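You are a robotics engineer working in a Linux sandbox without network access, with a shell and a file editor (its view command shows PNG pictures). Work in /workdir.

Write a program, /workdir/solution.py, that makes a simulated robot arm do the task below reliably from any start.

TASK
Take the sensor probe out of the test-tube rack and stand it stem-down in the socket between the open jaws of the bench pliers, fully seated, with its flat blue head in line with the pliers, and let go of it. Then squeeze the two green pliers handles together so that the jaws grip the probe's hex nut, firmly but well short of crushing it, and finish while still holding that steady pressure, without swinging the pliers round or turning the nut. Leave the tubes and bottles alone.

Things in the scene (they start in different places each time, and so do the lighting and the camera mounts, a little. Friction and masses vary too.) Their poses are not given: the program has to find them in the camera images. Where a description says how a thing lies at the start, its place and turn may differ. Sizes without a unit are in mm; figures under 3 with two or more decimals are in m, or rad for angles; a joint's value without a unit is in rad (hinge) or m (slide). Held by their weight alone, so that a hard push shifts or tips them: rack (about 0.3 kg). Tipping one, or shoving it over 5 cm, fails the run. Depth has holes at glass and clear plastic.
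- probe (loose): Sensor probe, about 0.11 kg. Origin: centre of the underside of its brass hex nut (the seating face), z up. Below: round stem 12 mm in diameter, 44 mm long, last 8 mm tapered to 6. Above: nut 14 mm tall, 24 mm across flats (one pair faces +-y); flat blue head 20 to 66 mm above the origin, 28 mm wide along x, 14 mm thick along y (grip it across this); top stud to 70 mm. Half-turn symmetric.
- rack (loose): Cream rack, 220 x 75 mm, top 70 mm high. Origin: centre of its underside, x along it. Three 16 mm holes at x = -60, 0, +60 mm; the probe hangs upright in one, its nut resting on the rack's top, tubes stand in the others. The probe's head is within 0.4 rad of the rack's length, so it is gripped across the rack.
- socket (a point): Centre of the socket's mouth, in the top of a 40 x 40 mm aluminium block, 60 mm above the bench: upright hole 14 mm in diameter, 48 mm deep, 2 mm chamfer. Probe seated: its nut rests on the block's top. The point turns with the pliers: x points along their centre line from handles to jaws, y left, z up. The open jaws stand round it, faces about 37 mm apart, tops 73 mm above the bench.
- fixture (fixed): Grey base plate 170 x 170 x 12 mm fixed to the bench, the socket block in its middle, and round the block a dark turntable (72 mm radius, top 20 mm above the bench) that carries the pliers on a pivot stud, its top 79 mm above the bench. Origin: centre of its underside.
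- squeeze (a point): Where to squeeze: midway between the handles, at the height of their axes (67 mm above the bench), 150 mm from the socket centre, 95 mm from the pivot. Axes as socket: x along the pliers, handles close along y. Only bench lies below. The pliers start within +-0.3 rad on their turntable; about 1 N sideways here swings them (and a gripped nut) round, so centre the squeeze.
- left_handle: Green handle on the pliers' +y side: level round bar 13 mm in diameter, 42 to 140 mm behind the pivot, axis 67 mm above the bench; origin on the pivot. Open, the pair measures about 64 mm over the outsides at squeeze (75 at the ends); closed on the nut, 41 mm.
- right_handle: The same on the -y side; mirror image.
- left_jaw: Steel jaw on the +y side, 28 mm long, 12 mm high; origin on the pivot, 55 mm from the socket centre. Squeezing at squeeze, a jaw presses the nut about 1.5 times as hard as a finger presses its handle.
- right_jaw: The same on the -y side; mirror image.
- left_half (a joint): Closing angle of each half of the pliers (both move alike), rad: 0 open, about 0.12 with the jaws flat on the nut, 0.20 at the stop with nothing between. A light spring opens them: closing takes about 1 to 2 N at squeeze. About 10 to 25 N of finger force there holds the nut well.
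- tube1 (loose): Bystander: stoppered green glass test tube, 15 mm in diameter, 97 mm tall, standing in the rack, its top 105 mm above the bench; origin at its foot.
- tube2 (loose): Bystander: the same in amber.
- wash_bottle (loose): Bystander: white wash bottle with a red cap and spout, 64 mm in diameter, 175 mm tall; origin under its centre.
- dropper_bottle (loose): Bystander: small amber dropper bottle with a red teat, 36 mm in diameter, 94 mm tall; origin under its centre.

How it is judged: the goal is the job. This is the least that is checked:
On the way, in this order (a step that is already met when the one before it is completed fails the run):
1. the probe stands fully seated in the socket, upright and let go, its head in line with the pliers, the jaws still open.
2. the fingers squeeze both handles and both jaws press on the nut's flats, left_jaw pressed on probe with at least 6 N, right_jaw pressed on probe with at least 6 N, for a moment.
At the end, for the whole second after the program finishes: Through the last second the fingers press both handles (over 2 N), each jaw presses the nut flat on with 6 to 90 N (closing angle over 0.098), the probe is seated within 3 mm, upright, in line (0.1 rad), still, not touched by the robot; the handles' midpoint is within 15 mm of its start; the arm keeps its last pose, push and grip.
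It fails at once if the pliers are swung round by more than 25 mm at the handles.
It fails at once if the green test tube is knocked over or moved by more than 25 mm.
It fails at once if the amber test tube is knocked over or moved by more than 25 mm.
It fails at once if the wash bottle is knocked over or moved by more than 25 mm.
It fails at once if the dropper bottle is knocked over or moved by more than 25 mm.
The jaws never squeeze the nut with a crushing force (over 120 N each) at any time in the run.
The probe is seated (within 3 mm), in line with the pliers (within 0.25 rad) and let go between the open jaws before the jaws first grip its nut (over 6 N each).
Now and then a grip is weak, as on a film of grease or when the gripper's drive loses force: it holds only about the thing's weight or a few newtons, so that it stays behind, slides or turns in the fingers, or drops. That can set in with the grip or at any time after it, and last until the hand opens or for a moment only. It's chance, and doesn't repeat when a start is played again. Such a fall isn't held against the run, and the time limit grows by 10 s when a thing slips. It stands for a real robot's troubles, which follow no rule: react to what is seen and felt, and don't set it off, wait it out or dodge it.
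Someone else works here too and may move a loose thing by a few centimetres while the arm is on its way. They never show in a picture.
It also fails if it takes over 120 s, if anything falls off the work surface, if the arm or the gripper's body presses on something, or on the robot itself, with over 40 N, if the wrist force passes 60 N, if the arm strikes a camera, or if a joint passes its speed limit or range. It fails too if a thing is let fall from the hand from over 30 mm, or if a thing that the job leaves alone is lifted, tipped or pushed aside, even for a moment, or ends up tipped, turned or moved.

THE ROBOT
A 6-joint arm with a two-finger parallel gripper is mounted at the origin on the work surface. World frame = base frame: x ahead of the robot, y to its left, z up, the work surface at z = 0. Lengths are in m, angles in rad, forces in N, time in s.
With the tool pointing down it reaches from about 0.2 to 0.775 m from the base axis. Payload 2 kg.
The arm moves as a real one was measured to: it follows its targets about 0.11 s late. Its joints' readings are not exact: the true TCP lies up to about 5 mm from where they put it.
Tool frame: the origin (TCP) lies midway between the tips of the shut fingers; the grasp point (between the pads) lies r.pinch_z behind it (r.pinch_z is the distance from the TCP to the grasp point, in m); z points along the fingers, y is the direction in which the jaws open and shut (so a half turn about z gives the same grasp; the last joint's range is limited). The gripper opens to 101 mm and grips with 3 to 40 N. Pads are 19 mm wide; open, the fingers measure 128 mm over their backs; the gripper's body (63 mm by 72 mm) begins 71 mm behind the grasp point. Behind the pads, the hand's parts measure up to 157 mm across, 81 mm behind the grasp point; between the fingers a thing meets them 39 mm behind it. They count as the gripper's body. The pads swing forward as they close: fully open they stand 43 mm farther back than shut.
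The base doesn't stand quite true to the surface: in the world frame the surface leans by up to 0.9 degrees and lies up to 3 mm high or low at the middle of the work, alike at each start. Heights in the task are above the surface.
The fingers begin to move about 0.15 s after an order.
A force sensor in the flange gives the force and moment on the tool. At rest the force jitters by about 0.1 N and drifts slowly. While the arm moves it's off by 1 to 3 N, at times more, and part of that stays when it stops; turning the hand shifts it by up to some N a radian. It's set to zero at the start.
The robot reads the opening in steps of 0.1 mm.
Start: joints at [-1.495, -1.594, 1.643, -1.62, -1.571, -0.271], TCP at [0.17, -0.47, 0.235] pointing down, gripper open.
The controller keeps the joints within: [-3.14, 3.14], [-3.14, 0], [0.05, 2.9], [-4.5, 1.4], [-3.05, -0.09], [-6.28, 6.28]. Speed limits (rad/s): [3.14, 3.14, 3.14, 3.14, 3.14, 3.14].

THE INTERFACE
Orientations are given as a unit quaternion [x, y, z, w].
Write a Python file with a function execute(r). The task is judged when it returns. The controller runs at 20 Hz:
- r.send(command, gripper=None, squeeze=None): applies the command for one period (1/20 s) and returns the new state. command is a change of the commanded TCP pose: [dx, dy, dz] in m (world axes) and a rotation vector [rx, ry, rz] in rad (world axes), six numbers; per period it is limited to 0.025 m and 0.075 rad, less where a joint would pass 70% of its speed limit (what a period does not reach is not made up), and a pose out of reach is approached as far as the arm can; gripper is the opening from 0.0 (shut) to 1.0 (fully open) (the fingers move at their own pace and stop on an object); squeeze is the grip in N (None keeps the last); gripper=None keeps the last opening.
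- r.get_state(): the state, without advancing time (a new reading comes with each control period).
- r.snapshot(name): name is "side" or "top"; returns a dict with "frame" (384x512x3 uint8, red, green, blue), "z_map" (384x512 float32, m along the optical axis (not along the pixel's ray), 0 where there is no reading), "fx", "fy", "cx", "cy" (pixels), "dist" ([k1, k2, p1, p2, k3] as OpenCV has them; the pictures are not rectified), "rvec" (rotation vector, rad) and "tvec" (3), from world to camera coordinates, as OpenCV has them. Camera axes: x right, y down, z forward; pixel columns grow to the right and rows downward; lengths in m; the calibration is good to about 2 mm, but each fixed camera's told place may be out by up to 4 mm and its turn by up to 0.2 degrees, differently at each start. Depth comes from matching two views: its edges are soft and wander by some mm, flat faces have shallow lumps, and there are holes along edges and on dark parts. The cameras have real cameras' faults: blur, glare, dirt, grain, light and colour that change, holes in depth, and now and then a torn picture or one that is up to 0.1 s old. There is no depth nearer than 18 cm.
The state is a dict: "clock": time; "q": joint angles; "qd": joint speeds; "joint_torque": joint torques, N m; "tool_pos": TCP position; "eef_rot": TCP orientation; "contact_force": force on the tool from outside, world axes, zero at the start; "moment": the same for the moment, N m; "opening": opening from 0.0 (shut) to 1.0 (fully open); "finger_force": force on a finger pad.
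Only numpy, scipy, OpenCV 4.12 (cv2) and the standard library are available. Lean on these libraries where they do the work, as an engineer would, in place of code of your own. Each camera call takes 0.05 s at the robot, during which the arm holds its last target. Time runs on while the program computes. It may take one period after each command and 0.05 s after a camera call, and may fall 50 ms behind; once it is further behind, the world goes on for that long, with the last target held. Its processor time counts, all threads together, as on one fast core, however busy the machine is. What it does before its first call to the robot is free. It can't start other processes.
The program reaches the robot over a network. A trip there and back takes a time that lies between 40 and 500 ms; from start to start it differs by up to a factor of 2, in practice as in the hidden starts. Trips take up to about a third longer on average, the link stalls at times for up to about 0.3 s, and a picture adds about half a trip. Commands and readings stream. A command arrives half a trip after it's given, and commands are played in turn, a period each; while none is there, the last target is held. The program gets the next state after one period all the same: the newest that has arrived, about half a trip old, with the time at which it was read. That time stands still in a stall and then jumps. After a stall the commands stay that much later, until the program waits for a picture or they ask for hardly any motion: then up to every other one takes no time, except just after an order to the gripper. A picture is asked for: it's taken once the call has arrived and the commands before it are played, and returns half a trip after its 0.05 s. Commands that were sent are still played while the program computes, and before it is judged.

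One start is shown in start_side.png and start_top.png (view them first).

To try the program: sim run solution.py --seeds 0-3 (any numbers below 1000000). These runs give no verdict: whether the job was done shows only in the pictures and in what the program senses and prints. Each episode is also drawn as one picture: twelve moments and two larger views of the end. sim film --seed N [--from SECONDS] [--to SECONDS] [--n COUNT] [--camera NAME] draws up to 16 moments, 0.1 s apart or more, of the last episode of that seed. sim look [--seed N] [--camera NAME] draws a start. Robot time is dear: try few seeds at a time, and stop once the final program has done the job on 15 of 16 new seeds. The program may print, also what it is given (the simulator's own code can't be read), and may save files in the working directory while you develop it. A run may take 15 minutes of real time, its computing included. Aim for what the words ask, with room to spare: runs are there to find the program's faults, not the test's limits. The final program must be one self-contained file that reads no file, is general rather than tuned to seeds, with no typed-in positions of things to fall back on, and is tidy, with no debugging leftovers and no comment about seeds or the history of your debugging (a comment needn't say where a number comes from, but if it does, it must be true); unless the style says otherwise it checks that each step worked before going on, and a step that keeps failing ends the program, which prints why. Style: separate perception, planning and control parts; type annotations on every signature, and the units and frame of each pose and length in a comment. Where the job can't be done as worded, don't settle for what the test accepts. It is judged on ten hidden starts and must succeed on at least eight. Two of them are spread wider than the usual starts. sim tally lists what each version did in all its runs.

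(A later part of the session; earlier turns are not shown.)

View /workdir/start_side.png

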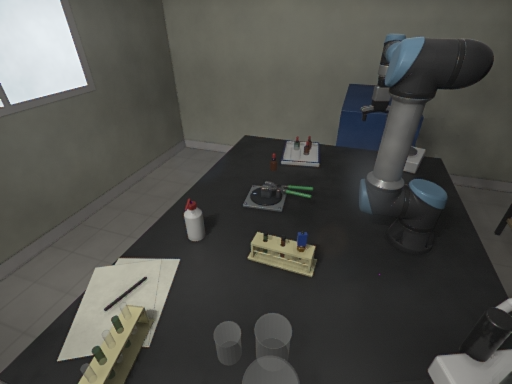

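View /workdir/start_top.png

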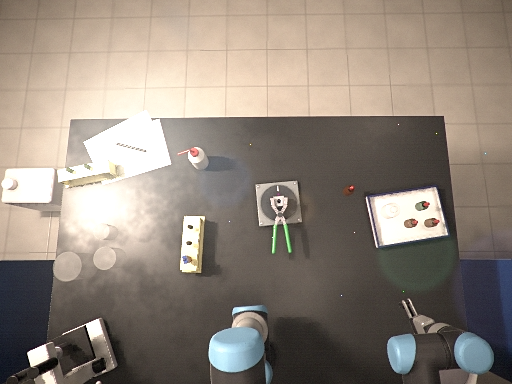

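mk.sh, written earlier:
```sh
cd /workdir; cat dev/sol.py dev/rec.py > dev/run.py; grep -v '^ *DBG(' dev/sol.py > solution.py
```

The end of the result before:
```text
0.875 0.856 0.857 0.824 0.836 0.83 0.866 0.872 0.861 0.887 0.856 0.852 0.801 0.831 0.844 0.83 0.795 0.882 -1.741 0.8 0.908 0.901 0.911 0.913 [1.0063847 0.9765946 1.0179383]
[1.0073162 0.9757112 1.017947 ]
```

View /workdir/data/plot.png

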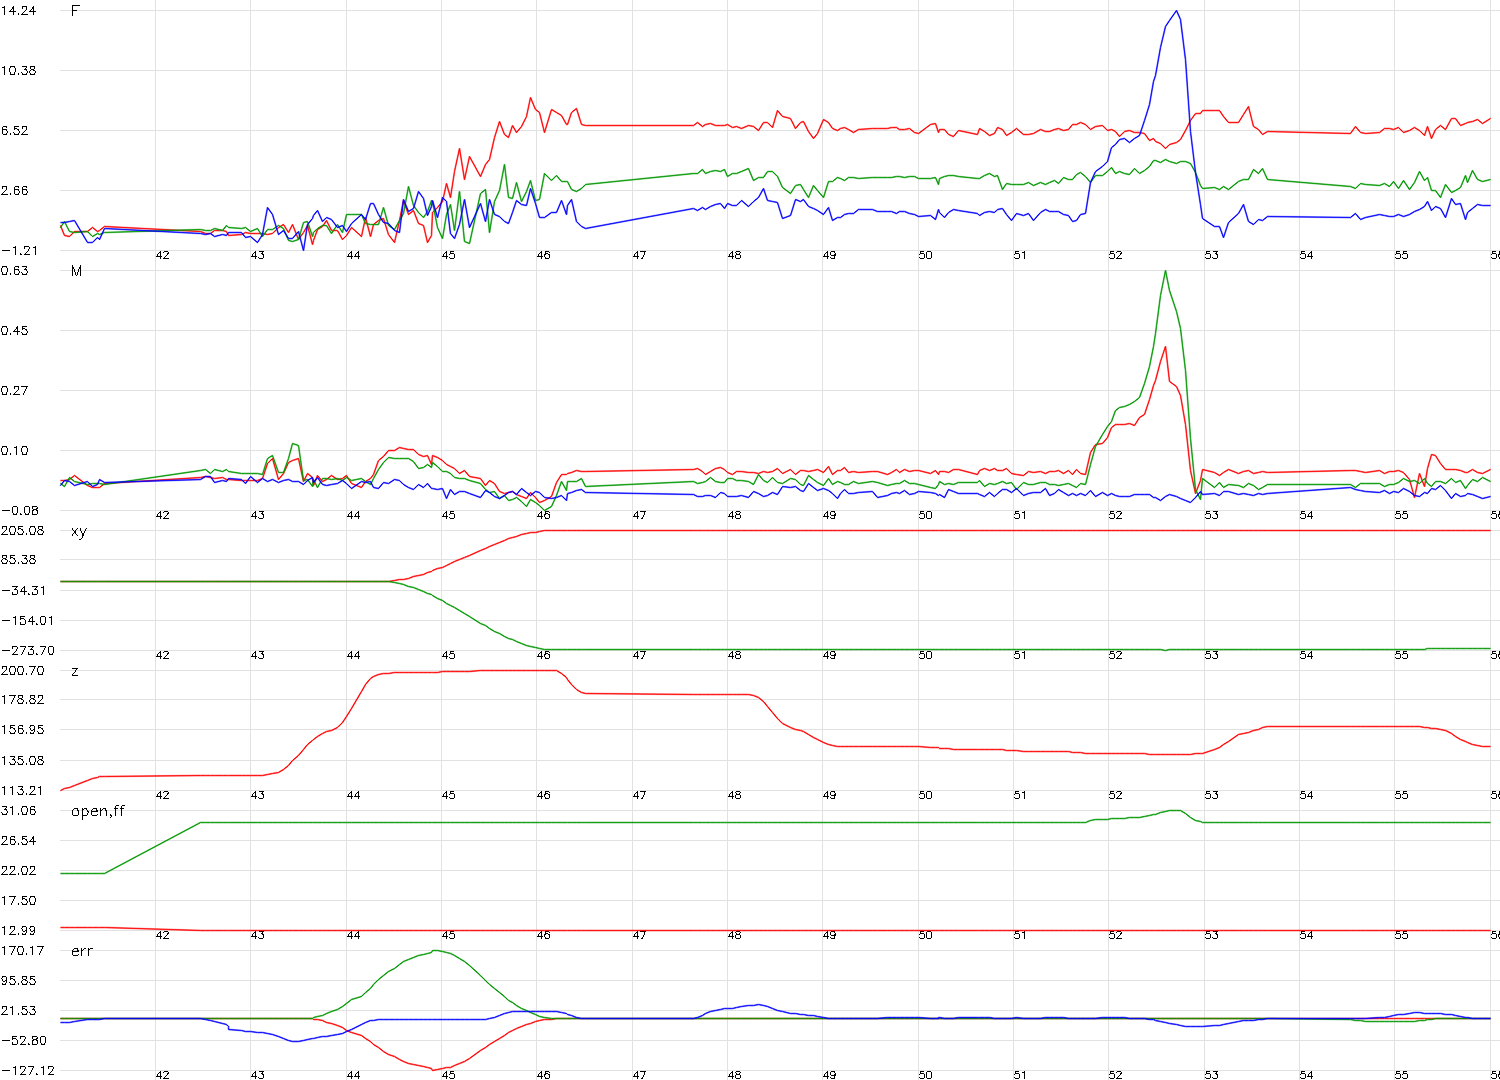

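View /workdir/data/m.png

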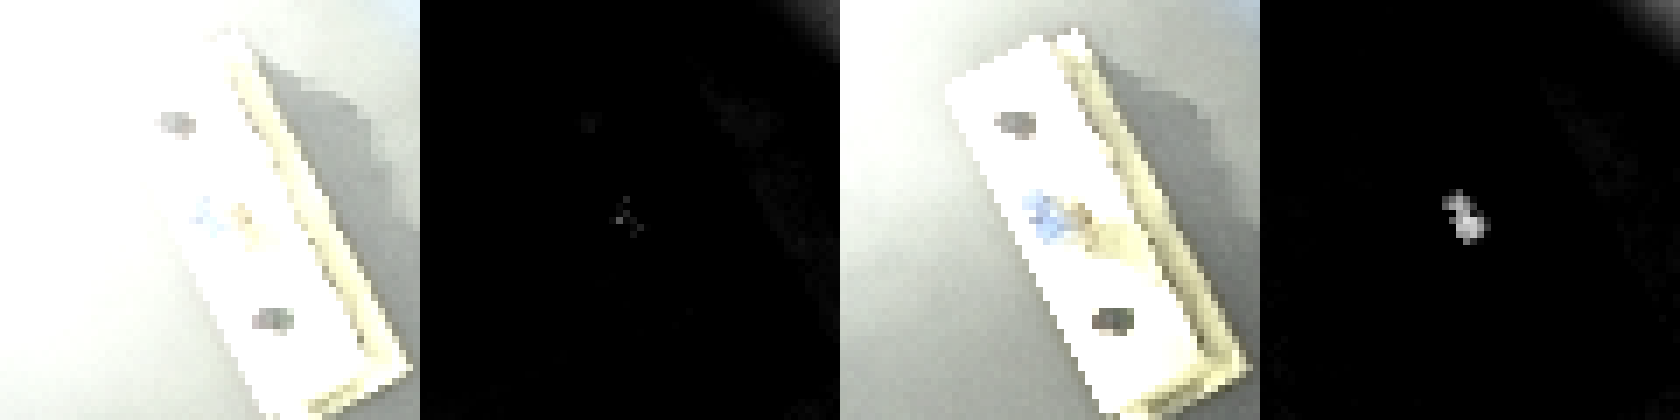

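```bash
cd /workdir; PYTHONPATH=dev python3 - <<'E'
from ed import Ed
e=Ed()
e.r('''"""The picture, white-balanced on the grey bench."""''','''"""The picture, white-balanced on the grey bench except where it is overexposed."""''')
e.r("        return self.raw * (tint.mean() / tint)","""        exposed = np.clip((255 - self.raw.max(axis=2, keepdims=True)) / 30, 0, 1)
        return self.raw * (1 + exposed * (tint.mean() / tint - 1))""")
e.between('        """Excess of blue;',"\n    @cached_property\n    def brass","        return np.maximum(self.rgb[..., 2] - self.rgb[..., :2].mean(axis=2), 0)\n")
e.r("""    if centre is None:
        raise StepFailed("no turntable is to be seen ahead of the green handles")
    return find_pliers_yaw(top, upright(centre[0], centre[1], SOCKET_TOP, yaw))""","""    if centre is not None:
        x, y = centre[:2]
    return find_pliers_yaw(top, upright(x, y, SOCKET_TOP, yaw))""")
e.r("roughly from the handles, then exactly from the turntable.","from the handles, refined on the turntable's rim if that shows.")
e.r("share > 0.55","share > 0.62")
e.between("def find_held(","def find_rack_yaw",'''def fit_held(side: View, tool: Pose, in_hand: Pose, may_turn: bool) -> tuple[Pose, float] | None:
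    """Find the probe between the pads, where it can slide, and turn about the tool's y if may_turn.

    tool: the tool's pose as this camera sees it. in_hand: the probe's expected pose, tool frame.
    Returns its pose in the tool frame and, judged by what the near finger hides of the head, how
    far (m) along the tool's x it sits from where it is expected. None if it is not seen.
    """
    pivot = Pose(in_hand.apply(HEAD_CENTRE), Rotation.identity())

    def place(p: Array) -> tuple[Pose, Pose]:
        slip = Pose(np.array([p[0], 0, p[1]]), Rotation.from_rotvec([0, p[2] * may_turn, 0]))
        hand = tool.shifted(tool.rot.apply([p[3], p[4] * (not may_turn), p[5]]))
        return hand * pivot * slip * pivot.inv() * in_hand, hand

    found, share = fit_probe([side], place, [0.003, 0.015, 0.2, 0.002, 0.002, 0.002], nut=True)
    DBG('held', found * 1e3, 'tip moved', ((tool.inv() * place(found)[0]).apply(STEM_TIP) - in_hand.apply(STEM_TIP)) * 1e3, share)
    return (tool.inv() * place(found)[0], float(found[0])) if share > 0.55 else None


''')
e.r("HEAD_CENTRE = HEAD_CORNERS.mean(axis=0)\n","HEAD_CENTRE, STEM_TIP = HEAD_CORNERS.mean(axis=0), -STEM_LENGTH * UP\n")
e.r("STEM_TIP = np.array([0, 0, -STEM_LENGTH])  # m, probe frame\n","")
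e.between('''    """The standing probe's pose as each''',"def sight_in_rack",'''    """The standing probe's pose as each camera sees it, if it does. Their own errors set them apart."""

    by_top: Pose | None
    by_side: Pose | None

    @property
    def pose(self) -> Pose:
        poses = [pose for pose in (self.by_top, self.by_side) if pose is not None]
        return Pose(np.mean([pose.pos for pose in poses], axis=0), poses[0].rot)


def sight_at(top: View, side: View, guess: Pose, within: float) -> Sighting | None:
    """The probe, if a camera sees it standing within this distance (m) of guess."""
    by_top, by_side = (find_standing(view, guess, within) for view in (top, side))
    return None if by_top is None and by_side is None else Sighting(by_top, by_side)


def is_seated(top: View, side: View, socket: Pose) -> bool:
    """Whether the probe is seen standing in the socket with its head in line with the pliers."""
    sighting = sight_at(top, side, socket, 0.018)
    if sighting is None:
        return False
    DBG('seated?', (sighting.pose.pos - socket.pos) * 1e3, sighting.pose.yaw - socket.yaw, 'pliers', socket.yaw)
    resolution = 0.2 if sighting.by_top else 0.4  # rad
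    return abs(wrap_half_turn(sighting.pose.yaw - socket.yaw)) < resolution


''')
e.r("RACK_TOP, yaw))\n            if sighting","RACK_TOP, yaw), 0.03)\n            if sighting")
e.r("TIME_LIMIT = 120.0  # s\n","")
e.r("ARM_STIFFNESS = 10e3  # N/m, about the most that the arm has at the TCP","CLAMPED_STIFFNESS = 25e3  # N/m, of the arm when its pads are clamped on something fixed")
e.r("        self.order = (FULL_OPENING, PROBE_GRIP)  # opening (m), grip (N)","        self.order: dict[str, float] = {}  # for the gripper, to go with the next command")
e.r("self.order = (opening, force)",'self.order = {"gripper": opening / FULL_OPENING, "squeeze": force}')
e.between("        self.readings.append(self.robot.send","\n    def step_towards","""        self.readings.append(self.robot.send(self.bench.rot.apply(change).ravel(), **self.order))
        self.target, self.order = pose, {}
""")
e.between("    def relax(","class Job:",'''    def relax(self) -> None:
        """Give way to the load from something fixed between the pads."""
        shift = np.clip(self.force_at(np.zeros(3)) / CLAMPED_STIFFNESS, -0.001, 0.001)
        self.move(self.target.shifted(shift), 0.005)

    def lower(self, height: float, lead: float = 0.05) -> None:
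        """Move the TCP down to height (m), backing off if something is in the way.

        The command stays within lead (m) of the latest reading, which bounds the push on it.
        """
        while self.target.pos[2] > height + 1e-6:
            self.step_towards(self.target.at_height(max(height, self.pose.pos[2] - lead)).pos, 0.04)
            if self.wrench(2)[2] > 7.0:
                self.move(self.target.at_height(self.pose.pos[2] + 0.01))
                raise StepFailed("the fingers met something on their way down")


@dataclass
class Held:
    """The gripped probe, and what gripping it has told about the cameras."""

    in_hand: Pose  # the probe in the tool frame
    gripped_at: Pose  # the tool when the fingers closed
    sighting: Sighting  # the probe just before that
    off_centre: float = 0.0  # m, of the head from the pads' middle, along the tool's x

    def offset(self, seen: Pose | None) -> Array:
        """From where a camera sees things to where the arm finds them (m), given how it saw the probe."""
        probe = (self.gripped_at * HEAD_GRASP.inv()).shifted(self.off_centre * self.gripped_at.axis(0))
        return np.zeros(3) if seen is None else probe.pos - seen.pos


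''')
e.r(""" or self.robot.get_state()["clock"] > TIME_LIMIT - 5""","")
e.between("    def glance(","    def survey","")
e.between("        sighting = sight_at(self.top, self.side, self.socket) or","    def close_centred",'''        if is_seated(self.top, self.side, self.socket):
            return
        sighting = sight_at(self.top, self.side, self.socket, 0.018) or sight_in_rack(self.top, self.side)
        if sighting is None:
            raise StepFailed("the probe is seen neither in the rack nor in the socket")
        DBG('probe', sighting.pose.pos * 1e3, sighting.pose.yaw, bool(sighting.by_top), bool(sighting.by_side), 'socket', self.socket.pos * 1e3, self.socket.yaw)
        self.reach_for(sighting)
        held = self.retry(lambda: self.take(sighting), self.arm.settle)
        self.carry(held, carry_height(tallest_between(self.top, sighting.pose.pos, self.socket.pos)))
        self.insert(held)
        self.release(HEAD_OPENING)
        self.survey()
        if not is_seated(self.top, self.side, self.socket):
            raise StepFailed("the probe is not seen standing in the socket, in line with the pliers")

    def reach_for(self, sighting: Sighting) -> None:
        """Put the open fingers round the head, after a look from close by in case it was moved."""
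        arm, grasp = self.arm, sighting.pose * HEAD_GRASP
        arm.grip(HEAD_OPENING, PROBE_GRIP)
        arm.move(grasp.at_height(TRAVEL_HEIGHT), 0.45)
        arm.move(grasp.shifted(0.08 * UP), 0.2)
        arm.hold(0.15)
        looks = (find_standing(self.look("side", count), sighting.by_side, 0.004) for count in (1, 2))
        if sighting.by_side and not any(looks):
            raise StepFailed("the probe is no longer where it was seen")
        arm.settle()
        arm.tare()
        arm.lower(grasp.pos[2] + 0.035)
        arm.lower(grasp.pos[2] + 0.019, GENTLE_LEAD)  # the fingertips pass the top of the head
        arm.lower(grasp.pos[2])
        arm.settle()

    def take(self, sighting: Sighting) -> Held:
        """Grip the head and start to lift. If the probe does not follow, set it back and let go."""
        arm = self.arm
        self.close_centred()
        start, held = arm.target, Held(HEAD_GRASP.inv(), arm.pose, sighting)
        if not self.feels_head():
            return held
        if arm.finger_force > 0.5 * PROBE_GRIP:
            arm.move(start.shifted(0.022 * UP), 0.04)
            seen = self.see_held(self.look_at_hand(), held, may_turn=False)
            slid = seen is not None and seen[0].pos[2] - held.in_hand.pos[2] > 0.011
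            if arm.finger_force > 0.5 * PROBE_GRIP and not slid:
                return held
        self.release(0.028)
        arm.move(start, 0.04)
        raise StepFailed("the grip on the probe is weak")

''')
e.r("np.arange(HEAD_OPENING, 0.006, -0.009 * PERIOD)","np.arange(arm.opening, 0.006, -0.010 * PERIOD)")
e.between("    def check_grip(","    def feel_down",'''    def check_gripped(self) -> None:
        if abs(self.arm.opening - HEAD_THICKNESS) > 0.004:
            self.release(HEAD_OPENING)
            raise StepFailed("the probe's head is not between the fingers")

    def release(self, opening: float) -> None:
        """Open the fingers to opening (m)."""
        self.arm.grip(opening, PROBE_GRIP)
        for _ in range(round(3 * LAG / PERIOD)):
            self.arm.hold(PERIOD)
            if self.arm.opening > opening - 0.004:
                return
        raise StepFailed("the fingers do not open")

    def look_at_hand(self) -> View:
        """A side view of the hand at rest at its target."""
        self.arm.hold(0.25)
        side = self.look("side")
        self.arm.settle()
        return side

    def see_held(self, side: View, held: Held, may_turn: bool) -> tuple[Pose, float] | None:
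        return fit_held(side, self.arm.pose.shifted(-held.offset(held.sighting.by_side)), held.in_hand, may_turn)

    def carry(self, held: Held, height: float) -> None:
        """Draw the probe up until its origin is at height (m), and take it over the socket."""
        arm = self.arm
        arm.move(held.gripped_at.shifted(0.055 * UP), 0.08)
        arm.move((arm.target * held.in_hand).at_height(height) * held.in_hand.inv(), 0.15)
        self.check_gripped()
        arm.move(facing(self.socket.at_height(height).pos, self.side.eye, self.socket.yaw) * held.in_hand.inv(), 0.3)

    def inspect(self, held: Held) -> None:
        """Show the probe face-on to the side camera above the socket, to learn how it sits in the hand."""
        shown = facing(self.socket.pos + (STEM_LENGTH + 0.05) * UP, self.side.eye, self.socket.yaw)
        self.arm.move(shown * held.in_hand.inv(), 0.15)
        side = self.look_at_hand()
        self.check_gripped()
        seen = self.see_held(side, held, may_turn=True)
        if seen is not None and held.off_centre == 0.0:
            held.off_centre = seen[1]
            held.in_hand = held.in_hand.shifted(np.array([seen[1], 0, 0]))
            seen = self.see_held(side, held, may_turn=True)
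        if seen is not None:
            across, _, along = np.abs(seen[0].apply(STEM_TIP) - held.in_hand.apply(STEM_TIP))
            if across > 0.005 or along > 0.009:  # more than the camera's error
                print("The probe has slipped in the fingers; allowing for that.")
                held.in_hand = seen[0]

    def insert(self, held: Held) -> None:
        """Feel the probe down onto its seat, trying round about if its tip lands beside the hole."""
        arm = self.arm
        ring = [0.007 * np.array([np.sin(a), np.cos(a), 0]) for a in np.pi / 3 * np.array([0, 3, 1, 4, 2, 5])]
        for attempt, aside in enumerate([np.zeros(3)] + ring):
            if attempt % 3 == 0:
                self.inspect(held)
            seat = self.socket.shifted(held.offset(held.sighting.by_top))
            at_mouth = seat.shifted(aside + STEM_LENGTH * UP) * held.in_hand.inv()
            arm.move(at_mouth.at_height(min(arm.target.pos[2], at_mouth.pos[2] + 0.025)), 0.1)
            arm.move(at_mouth.shifted(0.007 * UP), 0.06)
            arm.settle()
            arm.tare()
            short = self.feel_down(held.in_hand, seat.pos[2])
            DBG('short', short * 1e3, 'miss', ((arm.target * held.in_hand).pos - seat.pos) * 1e3, 'offset', held.offset(held.sighting.by_top) * 1e3)
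            if short < 0.025:
                self.socket_offset = ((arm.target * held.in_hand).pos - self.socket.pos) * [1, 1, 0]
                return
            arm.move(arm.target.shifted(0.007 * UP), 0.05)
        raise StepFailed("the stem does not find the socket")

''')
e.r("(0.004 if 0.008 < felt_above < STEM_LENGTH - 0.004 else 0.0018)","(GENTLE_LEAD if 0.006 < felt_above < STEM_LENGTH - 0.003 else TOUCH_LEAD)")
e.r("            if felt_above < -0.009:","            self.check_gripped()\n            if felt_above < -0.012:")
e.r("HEAD_OPENING, HANDLE_OPENING = 0.044, 0.082  # m","HEAD_OPENING, HANDLE_OPENING = 0.044, 0.082  # m\nTOUCH_LEAD, GENTLE_LEAD = 0.002, 0.0036  # m, of command over reading where contact is expected, or possible")
e.r("def squeeze_pose",'''def facing(position: Array, eye: Array, near_yaw: float) -> Pose:
    """Upright probe pose at position (m) with a flat of its head towards eye (m); yaw about near_yaw (rad)."""
    sight = eye - position
    return upright(*position, near_yaw + wrap_half_turn(np.arctan2(-sight[0], sight[1]) - near_yaw))


def squeeze_pose''')
e.r("""        if not arm.lower(around, 0.04):
            raise StepFailed("the fingers met something on the way down to the handles")
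""","""        arm.tare()
        arm.lower(around.pos[2])
        arm.settle()
        arm.tare()
""")
e.r("arm.relax(1.0)","arm.relax()")
e.r("socket = find_pliers_yaw(self.top, self.socket).shifted(self.socket_offset)","socket = self.socket.shifted(self.socket_offset)")
e.r("""self.look("top", 3), self.look("side")
""","""self.look("top", 3), self.look("side")
        self.socket = find_pliers_yaw(self.top, self.socket)
""")
# regrasp loop lives in take
e.between("    def take(","    def close_centred",'''    def take(self, sighting: Sighting) -> Held:
        """Grip the head and start to lift. If the probe does not follow, let it back and grip anew."""
        arm = self.arm
        for _ in range(3):
            self.close_centred()
            self.check_gripped()
            start, held = arm.target, Held(HEAD_GRASP.inv(), arm.pose, sighting)
            if arm.finger_force > 0.5 * PROBE_GRIP:
                arm.move(start.shifted(TRIAL_LIFT * UP), 0.04)
                seen = self.see_held(self.look_at_hand(), held, may_turn=False)
                slid = 0.0 if seen is None else seen[0].pos[2] - held.in_hand.pos[2]
                if arm.finger_force > 0.5 * PROBE_GRIP and slid < TRIAL_LIFT / 2:
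                    return held
                arm.move(start.shifted(np.clip(slid + 0.002, 0.002, TRIAL_LIFT) * UP), 0.04)
            print("The grip on the probe is weak; gripping anew.")
            self.release(0.030)
            arm.move(start, 0.04)
            arm.settle()
        raise StepFailed("the grip on the probe stays too weak to lift it")

''')
e.r("self.retry(lambda: self.take(sighting), self.arm.settle)","self.take(sighting)")
e.r("TUBE_TOP, BOTTLE_TOP =","TRIAL_LIFT = 0.022  # m, which leaves half of the stem in its hole\nTUBE_TOP, BOTTLE_TOP =")
e.w()
E
sh dev/mk.sh; cat > dev/go.sh <<'E'
cd /workdir; sim run ${2:-dev/run.py} --seeds $1 > data/o.txt 2>&1; cat data/o.txt >> data/all.txt; grep -Ev 'byhandles|circle|handles [0-9]|\] standing|printed' data/o.txt | sed 's/(forces smoothed.*limit)//'
E
sh dev/go.sh 4,5,8,9,11,12
```

```text
seed 4: ran (59.17 s, 0.61 s of it while the program computed)
  peaks : {'wrist_N': 15.13, 'joint_speed': 0.37}
    [3.1] probe [643.92 305.95  70.  ] -0.057 True True socket [ 645.47 -172.86   60.  ] -0.2
    [19.3] closed 13.226 24.539 [ 0.07 -0.08  1.13]
    [21.2] held [ 0.91  2.82 -0.   -0.67  1.22  1.12] tip moved [0.24 1.22 3.93] 0.735
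    [26.4] held [  1.91   6.9  -55.16  -1.76   0.     0.6 ] tip moved [-4.65  0.    7.37] 0.75
    [26.4] held [  0.41   6.64 -31.68  -0.82   0.     0.41] tip moved [-3.17  0.    7.  ] 0.752
    [40.4] bears [-1.43  0.67  8.11] 25.539
    [40.6] short -0.048 miss [ 0.92 -1.1   0.25] offset [3.67 4.86 0.19]
    [47.7] seated? [0.31 8.93 0.  ] 0.029 pliers -0.2
    [57.4] holds 39.077 17.875 [-0.78 -0.07  1.9 ]
    Done: the probe is seated and the pliers grip its nut.
    saved r38064
seed 5: ran (64.6 s, 0.61 s of it while the program computed)
  peaks : {'wrist_N': 18.67, 'joint_speed': 0.4}
    [3.6] probe [532.8  202.55  70.  ] -0.65 True True socket [601.53  14.91  60.  ] -0.399
    [21.2] closed 13.226 25.256 [ 0.28 -0.11  2.25]
    [23.3] held [-3.18  6.17 -0.    1.5   0.76 -1.35] tip moved [-1.68  0.76  4.82] 0.778
    [27.7] held [ -3.21   3.3  -16.13  -0.41   0.    -0.99] tip moved [-5.02  0.    2.3 ] 0.838
    [27.7] held [ -0.4    3.84 -16.74  -1.71   0.    -0.03] tip moved [-3.56 -0.    3.8 ] 0.838
    [44.2] bears [-1.38 -0.14  6.95] 25.888
    [44.3] short -0.247 miss [-1.1  -0.92  0.06] offset [-0.07  1.87  0.22]
    [52.1] seated? [-0.34  2.11  0.  ] -0.1 pliers -0.397
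    [62.7] holds 39.198 16.618 [-5.44  1.96  8.72]
    Done: the probe is seated and the pliers grip its nut.
    saved r37538
seed 8: ran (70.87 s, 0.6 s of it while the program computed)
  peaks : {'wrist_N': 19.33, 'joint_speed': 0.44}
    [3.9] probe [388.28 184.15  70.  ] -0.715 True True socket [594.61 -87.77  60.  ] 0.385
    [20.1] touch 18.036 -0.239 0.089
    [21.8] closed 13.948 3.803 [ 0.04 -0.12  0.08]
    The grip on the probe is weak; gripping anew.
    [26.6] closed 13.226 25.508 [0.15 0.09 1.96]
    [28.6] held [-3.01  1.08 -0.    2.02 -2.23  0.41] tip moved [-0.99 -2.23  1.5 ] 0.86
    [33.1] held [-5.41  2.56 39.44  1.81 -0.   -2.79] tip moved [-0.17 -0.   -0.3 ] 0.877
    [33.2] held [-0.96  3.37 43.63 -0.31  0.   -1.18] tip moved [2.52 0.   2.1 ] 0.882
    [49.7] bears [-1.39  0.55  6.83] 26.156
    [49.8] short -1.085 miss [-0.37  0.08 -0.78] offset [-4.12  3.24  0.16]
    [58.2] seated? [-2.15 -0.19  0.  ] -0.013 pliers 0.385
    [68.9] holds 39.198 16.871 [-4.12 -0.67  6.83]
    Done: the probe is seated and the pliers grip its nut.
    saved r69903
seed 9: ran (61.06 s, 0.66 s of it while the program computed)
  peaks : {'wrist_N': 22.37, 'joint_speed': 0.4}
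    [3.3] probe [594.77 220.17  70.  ] -1.118 True True socket [565.01 -24.92  60.  ] 0.293
    [17.8] touch 24.048 0.163 0.076
    [20.2] closed 13.346 21.492 [-0.28 -0.06  1.18]
    [22.2] held [ 0.61  3.51 -0.    0.16  0.24  0.25] tip moved [0.78 0.24 3.76] 0.818
    [27.1] held [ 3.78  4.61 29.08 -0.16 -0.    2.7 ] tip moved [ 6.15 -0.    7.28] 0.861
    [27.2] held [ 0.36  3.9  29.44  0.08 -0.    1.38] tip moved [2.99 0.   5.25] 0.861
    [41.1] bears [-2.05  0.48  8.67] 23.172
    [41.3] short 0.303 miss [-0.4  0.1  0.6] offset [-5.09  0.3   0.14]
    [48.8] seated? [-3.13  6.57  0.  ] 0.041 pliers 0.295
    [59.2] holds 39.077 17.558 [-1.49 -0.37  4.17]
    Done: the probe is seated and the pliers grip its nut.
    saved r26979
seed 11: ran (109.36 s, 1.52 s of it while the program computed)
  peaks : {'wrist_N': 23.76, 'joint_speed': 0.49}
    [3.5] probe [427.42 318.99  70.  ] 0.502 False True socket [ 681.51 -173.88   60.  ] -0.464
    [18.8] touch 25.01 -0.207 0.078
    [21.3] closed 13.827 8.385 [ 0.37 -0.05 -0.2 ]
    The grip on the probe is weak; gripping anew.
    [26.0] closed 13.346 24.707 [ 0.2 -0.   2.1]
    [28.1] held [ 1.76 -0.42 -0.    0.05 -2.06  1.73] tip moved [ 1.8  -2.06  1.31] 0.817
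    [33.8] held [-1.62  8.05 78.17  0.37  0.   -0.96] tip moved [5.55 0.   6.83] 0.843
    [33.8] held [-0.43  8.05 74.41 -0.67  0.   -1.06] tip moved [5.37 0.   6.75] 0.843
    The probe has slipped in the fingers; allowing for that.
    [41.6] bears [-0.58  0.22  6.17] 30.354
    [41.7] short 39.902 miss [-0.34  0.12 40.2 ] offset [0. 0. 0.]
    [47.9] bears [-0.29  0.1   5.26] 30.133
    [48.0] short 39.955 miss [ 0.    7.   40.26] offset [0. 0. 0.]
    [54.4] bears [-0.45  0.2   4.53] 30.041
    [54.5] short 39.901 miss [-0.34 -6.88 40.2 ] offset [0. 0. 0.]
    [57.4] held [ -0.32   1.41 -60.23   0.73  -0.     0.19] tip moved [-4.82  0.    1.83] 0.817
    [64.8] bears [-0.44  0.15  5.42] 30.289
    [65.0] short 39.45 miss [ 5.76  3.55 39.75] offset [0. 0. 0.]
    [71.3] bears [-0.28  0.09  4.48] 29.987
    [71.5] short 39.883 miss [-6.06 -3.5  40.18] offset [0. 0. 0.]
    [77.8] bears [-0.33  0.14  4.79] 30.301
    [77.9] short 39.33 miss [ 6.06 -3.5  39.63] offset [0. 0. 0.]
    [80.7] held [ -0.7    0.86 -62.93   0.8   -0.     0.1 ] tip moved [-5.36 -0.    1.19] 0.823
    The probe has slipped in the fingers; allowing for that.
    [88.3] bears [-0.62  0.2   6.33] 30.457
    [88.5] short 38.925 miss [-6.06  3.5  39.23] offset [0. 0. 0.]
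    Trying again: the stem does not find the socket.
    Trying again: the probe is seen neither in the rack nor in the socket.
    Trying again: the probe is seen neither in the rack nor in the socket.
    Trying again: the probe is seen neither in the rack nor in the socket.
    Stopped: the probe is seen neither in the rack nor in the socket.
    saved r22935
seed 12: ran (61.48 s, 0.63 s of it while the program computed)
  peaks : {'wrist_N': 15.78, 'joint_speed': 0.37}
    [3.5] probe [597.19 192.2   70.  ] -0.456 True True socket [ 663.39 -151.17   60.  ] -0.29
    [18.5] touch 19.479 0.196 0.066
    [20.4] closed 13.346 21.472 [-0.16 -0.21  0.83]
    [22.4] held [ 0.15  8.    0.   -0.37  1.96 -1.08] tip moved [-0.22  1.96  6.92] 0.867
    [26.9] held [-3.4   4.13 32.66 -0.3   0.   -3.07] tip moved [-0.86  0.    1.01] 0.805
    [27.0] held [-0.75  4.47 28.22 -1.75  0.   -2.33] tip moved [-0.05  0.    2.11] 0.807
    [42.4] bears [-1.21  0.49  7.83] 23.007
    [42.5] short -0.402 miss [-0.39  0.1  -0.1 ] offset [-1.18  0.43  0.17]
    [49.8] seated? [2.23 1.91 0.  ] 0.037 pliers -0.29
    [59.7] holds 38.957 18.19 [-0.18 -0.23  1.98]
    Done: the probe is seated and the pliers grip its nut.
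    saved r50160
seed 4 drawn, picture: /workdir/pics/film_26_4.png
seed 5 drawn, picture: /workdir/pics/film_26_5.png
seed 8 drawn, picture: /workdir/pics/film_26_8.png
seed 9 drawn, picture: /workdir/pics/film_26_9.png
seed 11 drawn, picture: /workdir/pics/film_26_11.png
seed 12 drawn, picture: /workdir/pics/film_26_12.png
6 run
```

```bash
cd /workdir; grep -A12 'seed 11: ran' data/o.txt; python3 dev/crops.py r22935 r38064 r26979 r37538; python3 dev/plot.py r22935 26 49
```

View /workdir/data/m.png

View /workdir/data/plot.png

```text
seed 11: ran (109.36 s, 1.52 s of it while the program computed)
  peaks (forces smoothed over 0.04 s; joint_speed as a share of its limit): {'wrist_N': 23.76, 'joint_speed': 0.49}
  printed:
    [3.3] byhandles 684.486 -176.143 -0.468 [np.float64(-11.324034690856934), np.float64(-23.507488250732422)]
    [3.3] circle [ 681.51 -173.88   72.92] 0.861
    [3.3] handles 22.843
    [3.4] standing top [ 701.81 -176.49   60.  ] -0.144 -4.115
    [3.5] standing side [661.76 -89.7   60.  ] -1.206 0.39
    [3.5] standing top [ 701.81 -176.49   60.  ] -0.144 -4.115
    [3.5] standing side [661.76 -89.7   60.  ] -1.206 0.39
    [3.5] standing top [418.45 314.61  70.  ] 0.613 -0.243
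    [3.5] standing side [427.42 318.99  70.  ] 0.502 0.932
    [3.5] probe [427.42 318.99  70.  ] 0.502 False True socket [ 681.51 -173.88   60.  ] -0.464
```

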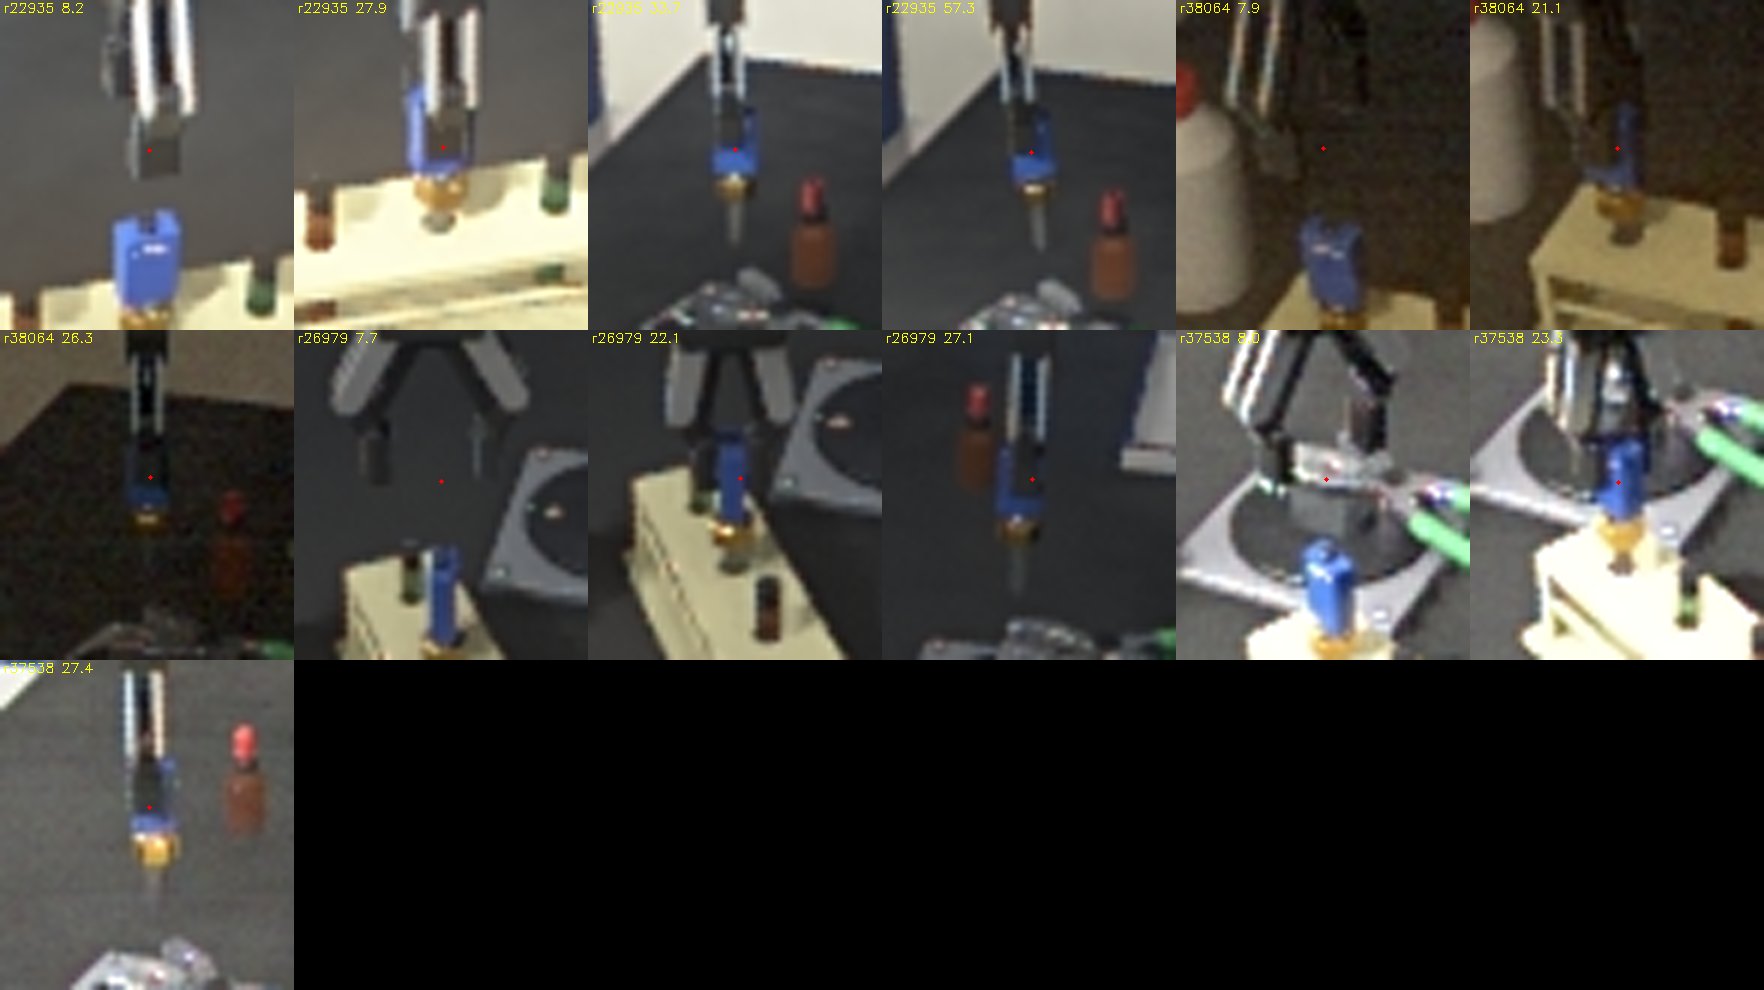

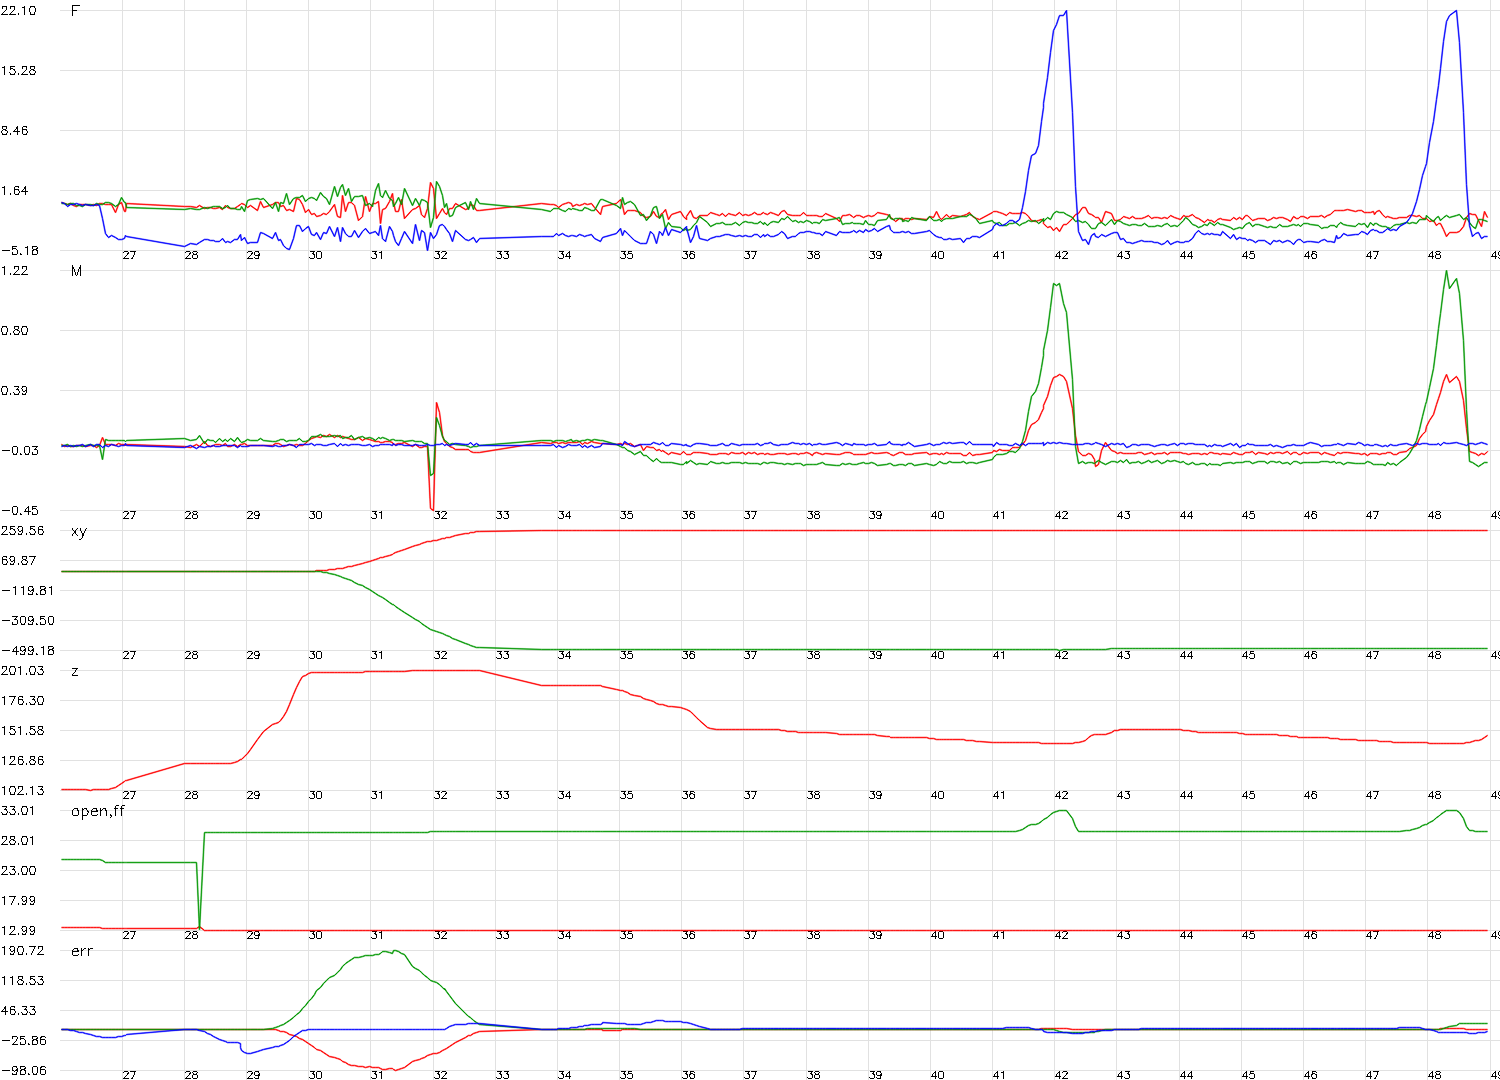

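```bash
cd /workdir; cat > dev/t3.py <<'E'
import pickle,builtins,numpy as np,glob
np.set_printoptions(precision=1,suppress=True,linewidth=170)
L=[]; builtins.DBG=lambda *a: L.append(a)
import sol; from sol import *
W=upright(0,0,0,0); o=[]
for f in sorted(glob.glob('data/r*.pkl')):
    shots,log=pickle.load(open(f,'rb'))
    A=[[s[1] for s in shots[:3]],[shots[3][1]]]
    b=find_bench([View(a,W) for a in A]); top,side=[View(a,b) for a in A]
    L.clear(); S=find_socket(top); h=L[0]; c=L[-1][1]; L.clear(); e=sight_at(top,side,S,.018); E=[(l[1],round(l[4],2),int(np.linalg.norm(l[2]-S.pos*1e3))) for l in L]; L.clear(); p=sight_in_rack(top,side)
    print(f[5:],'%.3f %.3f %.0f'%(S.yaw,h[3],c),np.array(h[1:3])-S.pos[:2]*1e3,E,[(l[1],l[2][:2],round(l[3],2),round(l[4],2)) for l in L])
    g=np.mgrid[.085:-.215:300j,.08:-.08:160j].transpose(1,2,0); P=S.apply(np.dstack([g,0*g[...,0]+.007]).reshape(-1,3)).reshape(300,160,3)
    a=np.vstack([np.dstack([top.sample(top.raw[...,i],P) for i in (2,1,0)]),np.dstack([top.sample(top.green,P)*3]*3)[160:]]); a[:,79:81]=(0,0,255); o.append(np.clip(a,0,255).astype('uint8'))
o=o[:14]
cv2.imwrite('data/m.png',np.vstack([np.hstack(o[:7]),np.hstack(o[7:])]))
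E
PYTHONPATH=dev python3 - <<'E'
from ed import Ed
e=Ed()
e.between("    error = (np.concatenate(drawn(scaled, 0.8))","\n\ndef fit_standing","""    model = np.concatenate(drawn(scaled, 0.8))[around]
    if model.size == 0 or np.ptp(model) == 0 or np.ptp(seen[around]) < 0.5:
        return scaled * spread, 0.0
    return scaled * spread, float(np.corrcoef(model, seen[around])[0, 1])
""")
e.r("the share of the colour explained.","the correlation of outline and colour.")
e.s=e.s.replace("found, share =","found, match =").replace(", share)",", match)").replace("share > 0.","match > 0.")
e.w()
E
OMP_NUM_THREADS=1 python3 dev/t3.py
```

View /workdir/data/m.png

```text
r22935.pkl -0.464 -0.468 23 [ 3.  -2.3] [('top', 0.0, 20), ('side', 0.46, 86)] [('top', array([418.4, 314.6]), 0.61, 0.65), ('side', array([427.4, 319. ]), 0.5, 0.95)]
r23984.pkl 0.156 0.150 58 [ 2.9 -0.6] [('top', 0.0, 0), ('side', 0.32, 113)] [('top', array([509.7, 355.7]), 0.1, 0.95), ('side', array([514. , 352.3]), 0.19, 0.93)]
r26979.pkl 0.293 0.283 39 [-3.1 -2.8] [('top', 0.37, 28), ('side', 0.35, 48)] [('top', array([597.1, 214.3]), -1.12, 0.88), ('side', array([592.4, 226. ]), -1.16, 0.9)]
r31437.pkl -0.401 -0.399 40 [0.9 0.1] [('top', 0.38, 32), ('side', 0.71, 82)] [('top', array([580.8, 281. ]), 0.02, 0.95), ('side', array([579.4, 282.7]), 0.41, 0.95)]
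r35143.pkl -0.203 -0.193 46 [2.1 0.9] [('top', 0.0, 13), ('side', 0.5, 115)] [('top', array([464.1, 355. ]), 0.01, 0.91), ('side', array([464.8, 359.3]), 0.2, 0.95)]
r37538.pkl -0.399 -0.409 37 [-1.9 -1.1] [('top', 0.67, 33), ('side', 0.55, 76)] [('top', array([530.5, 202.6]), -0.65, 0.93), ('side', array([535.1, 202.5]), -0.73, 0.9)]
r38064.pkl -0.200 -0.186 38 [3.8 1.3] [('top', 0.6, 36), ('side', 0.65, 97)] [('top', array([642.3, 301. ]), -0.06, 0.93), ('side', array([645.6, 310.9]), -0.43, 0.94)]
r41314.pkl -0.288 -0.284 56 [1.5 0.3] [('top', 0.16, 18), ('side', 0.21, 19)] [('top', array([387.6, 196.7]), -0.36, 0.94), ('side', array([391.3, 201.3]), -0.53, 0.95)]
r45609.pkl -0.113 -0.117 44 [ 1.1 -0.8] [('top', 0.0, 1), ('side', 0.69, 128)] [('top', array([380.9, 308.4]), 0.47, 0.94), ('side', array([375. , 313.4]), 0.27, 0.94)]
r50160.pkl -0.290 -0.286 54 [0.6 0.6] [('top', 0.13, 34), ('side', 0.0, 2)] [('top', array([594.2, 190.8]), -0.46, 0.95), ('side', array([600.2, 193.6]), -0.64, 0.95)]
r57738.pkl -0.192 -0.190 38 [ 1.9 -0.3] [('top', 0.39, 15), ('side', 0.46, 99)] [('top', array([616.3, 320.5]), 0.09, 0.96), ('side', array([617.2, 328.3]), -0.16, 0.95)]
r58175.pkl 0.213 0.215 53 [2.4 0.8] [('top', 0.27, 4), ('side', 0.3, 65)] [('top', array([536. , 376.2]), -0.23, 0.89), ('side', array([540.5, 381.1]), -0.13, 0.95)]
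r67444.pkl -0.216 -0.208 50 [1.8 1. ] [('top', 0.67, 23), ('side', 0.72, 63)] [('top', array([549.4, 295.8]), -0.25, 0.94), ('side', array([548.3, 305.9]), -0.37, 0.95)]
r69903.pkl 0.385 0.393 47 [1.  1.8] [('top', 0.69, 23), ('side', -0.05, 13)] [('top', array([389.8, 186. ]), -0.72, 0.93), ('side', array([386.7, 182.3]), -0.82, 0.96)]
```

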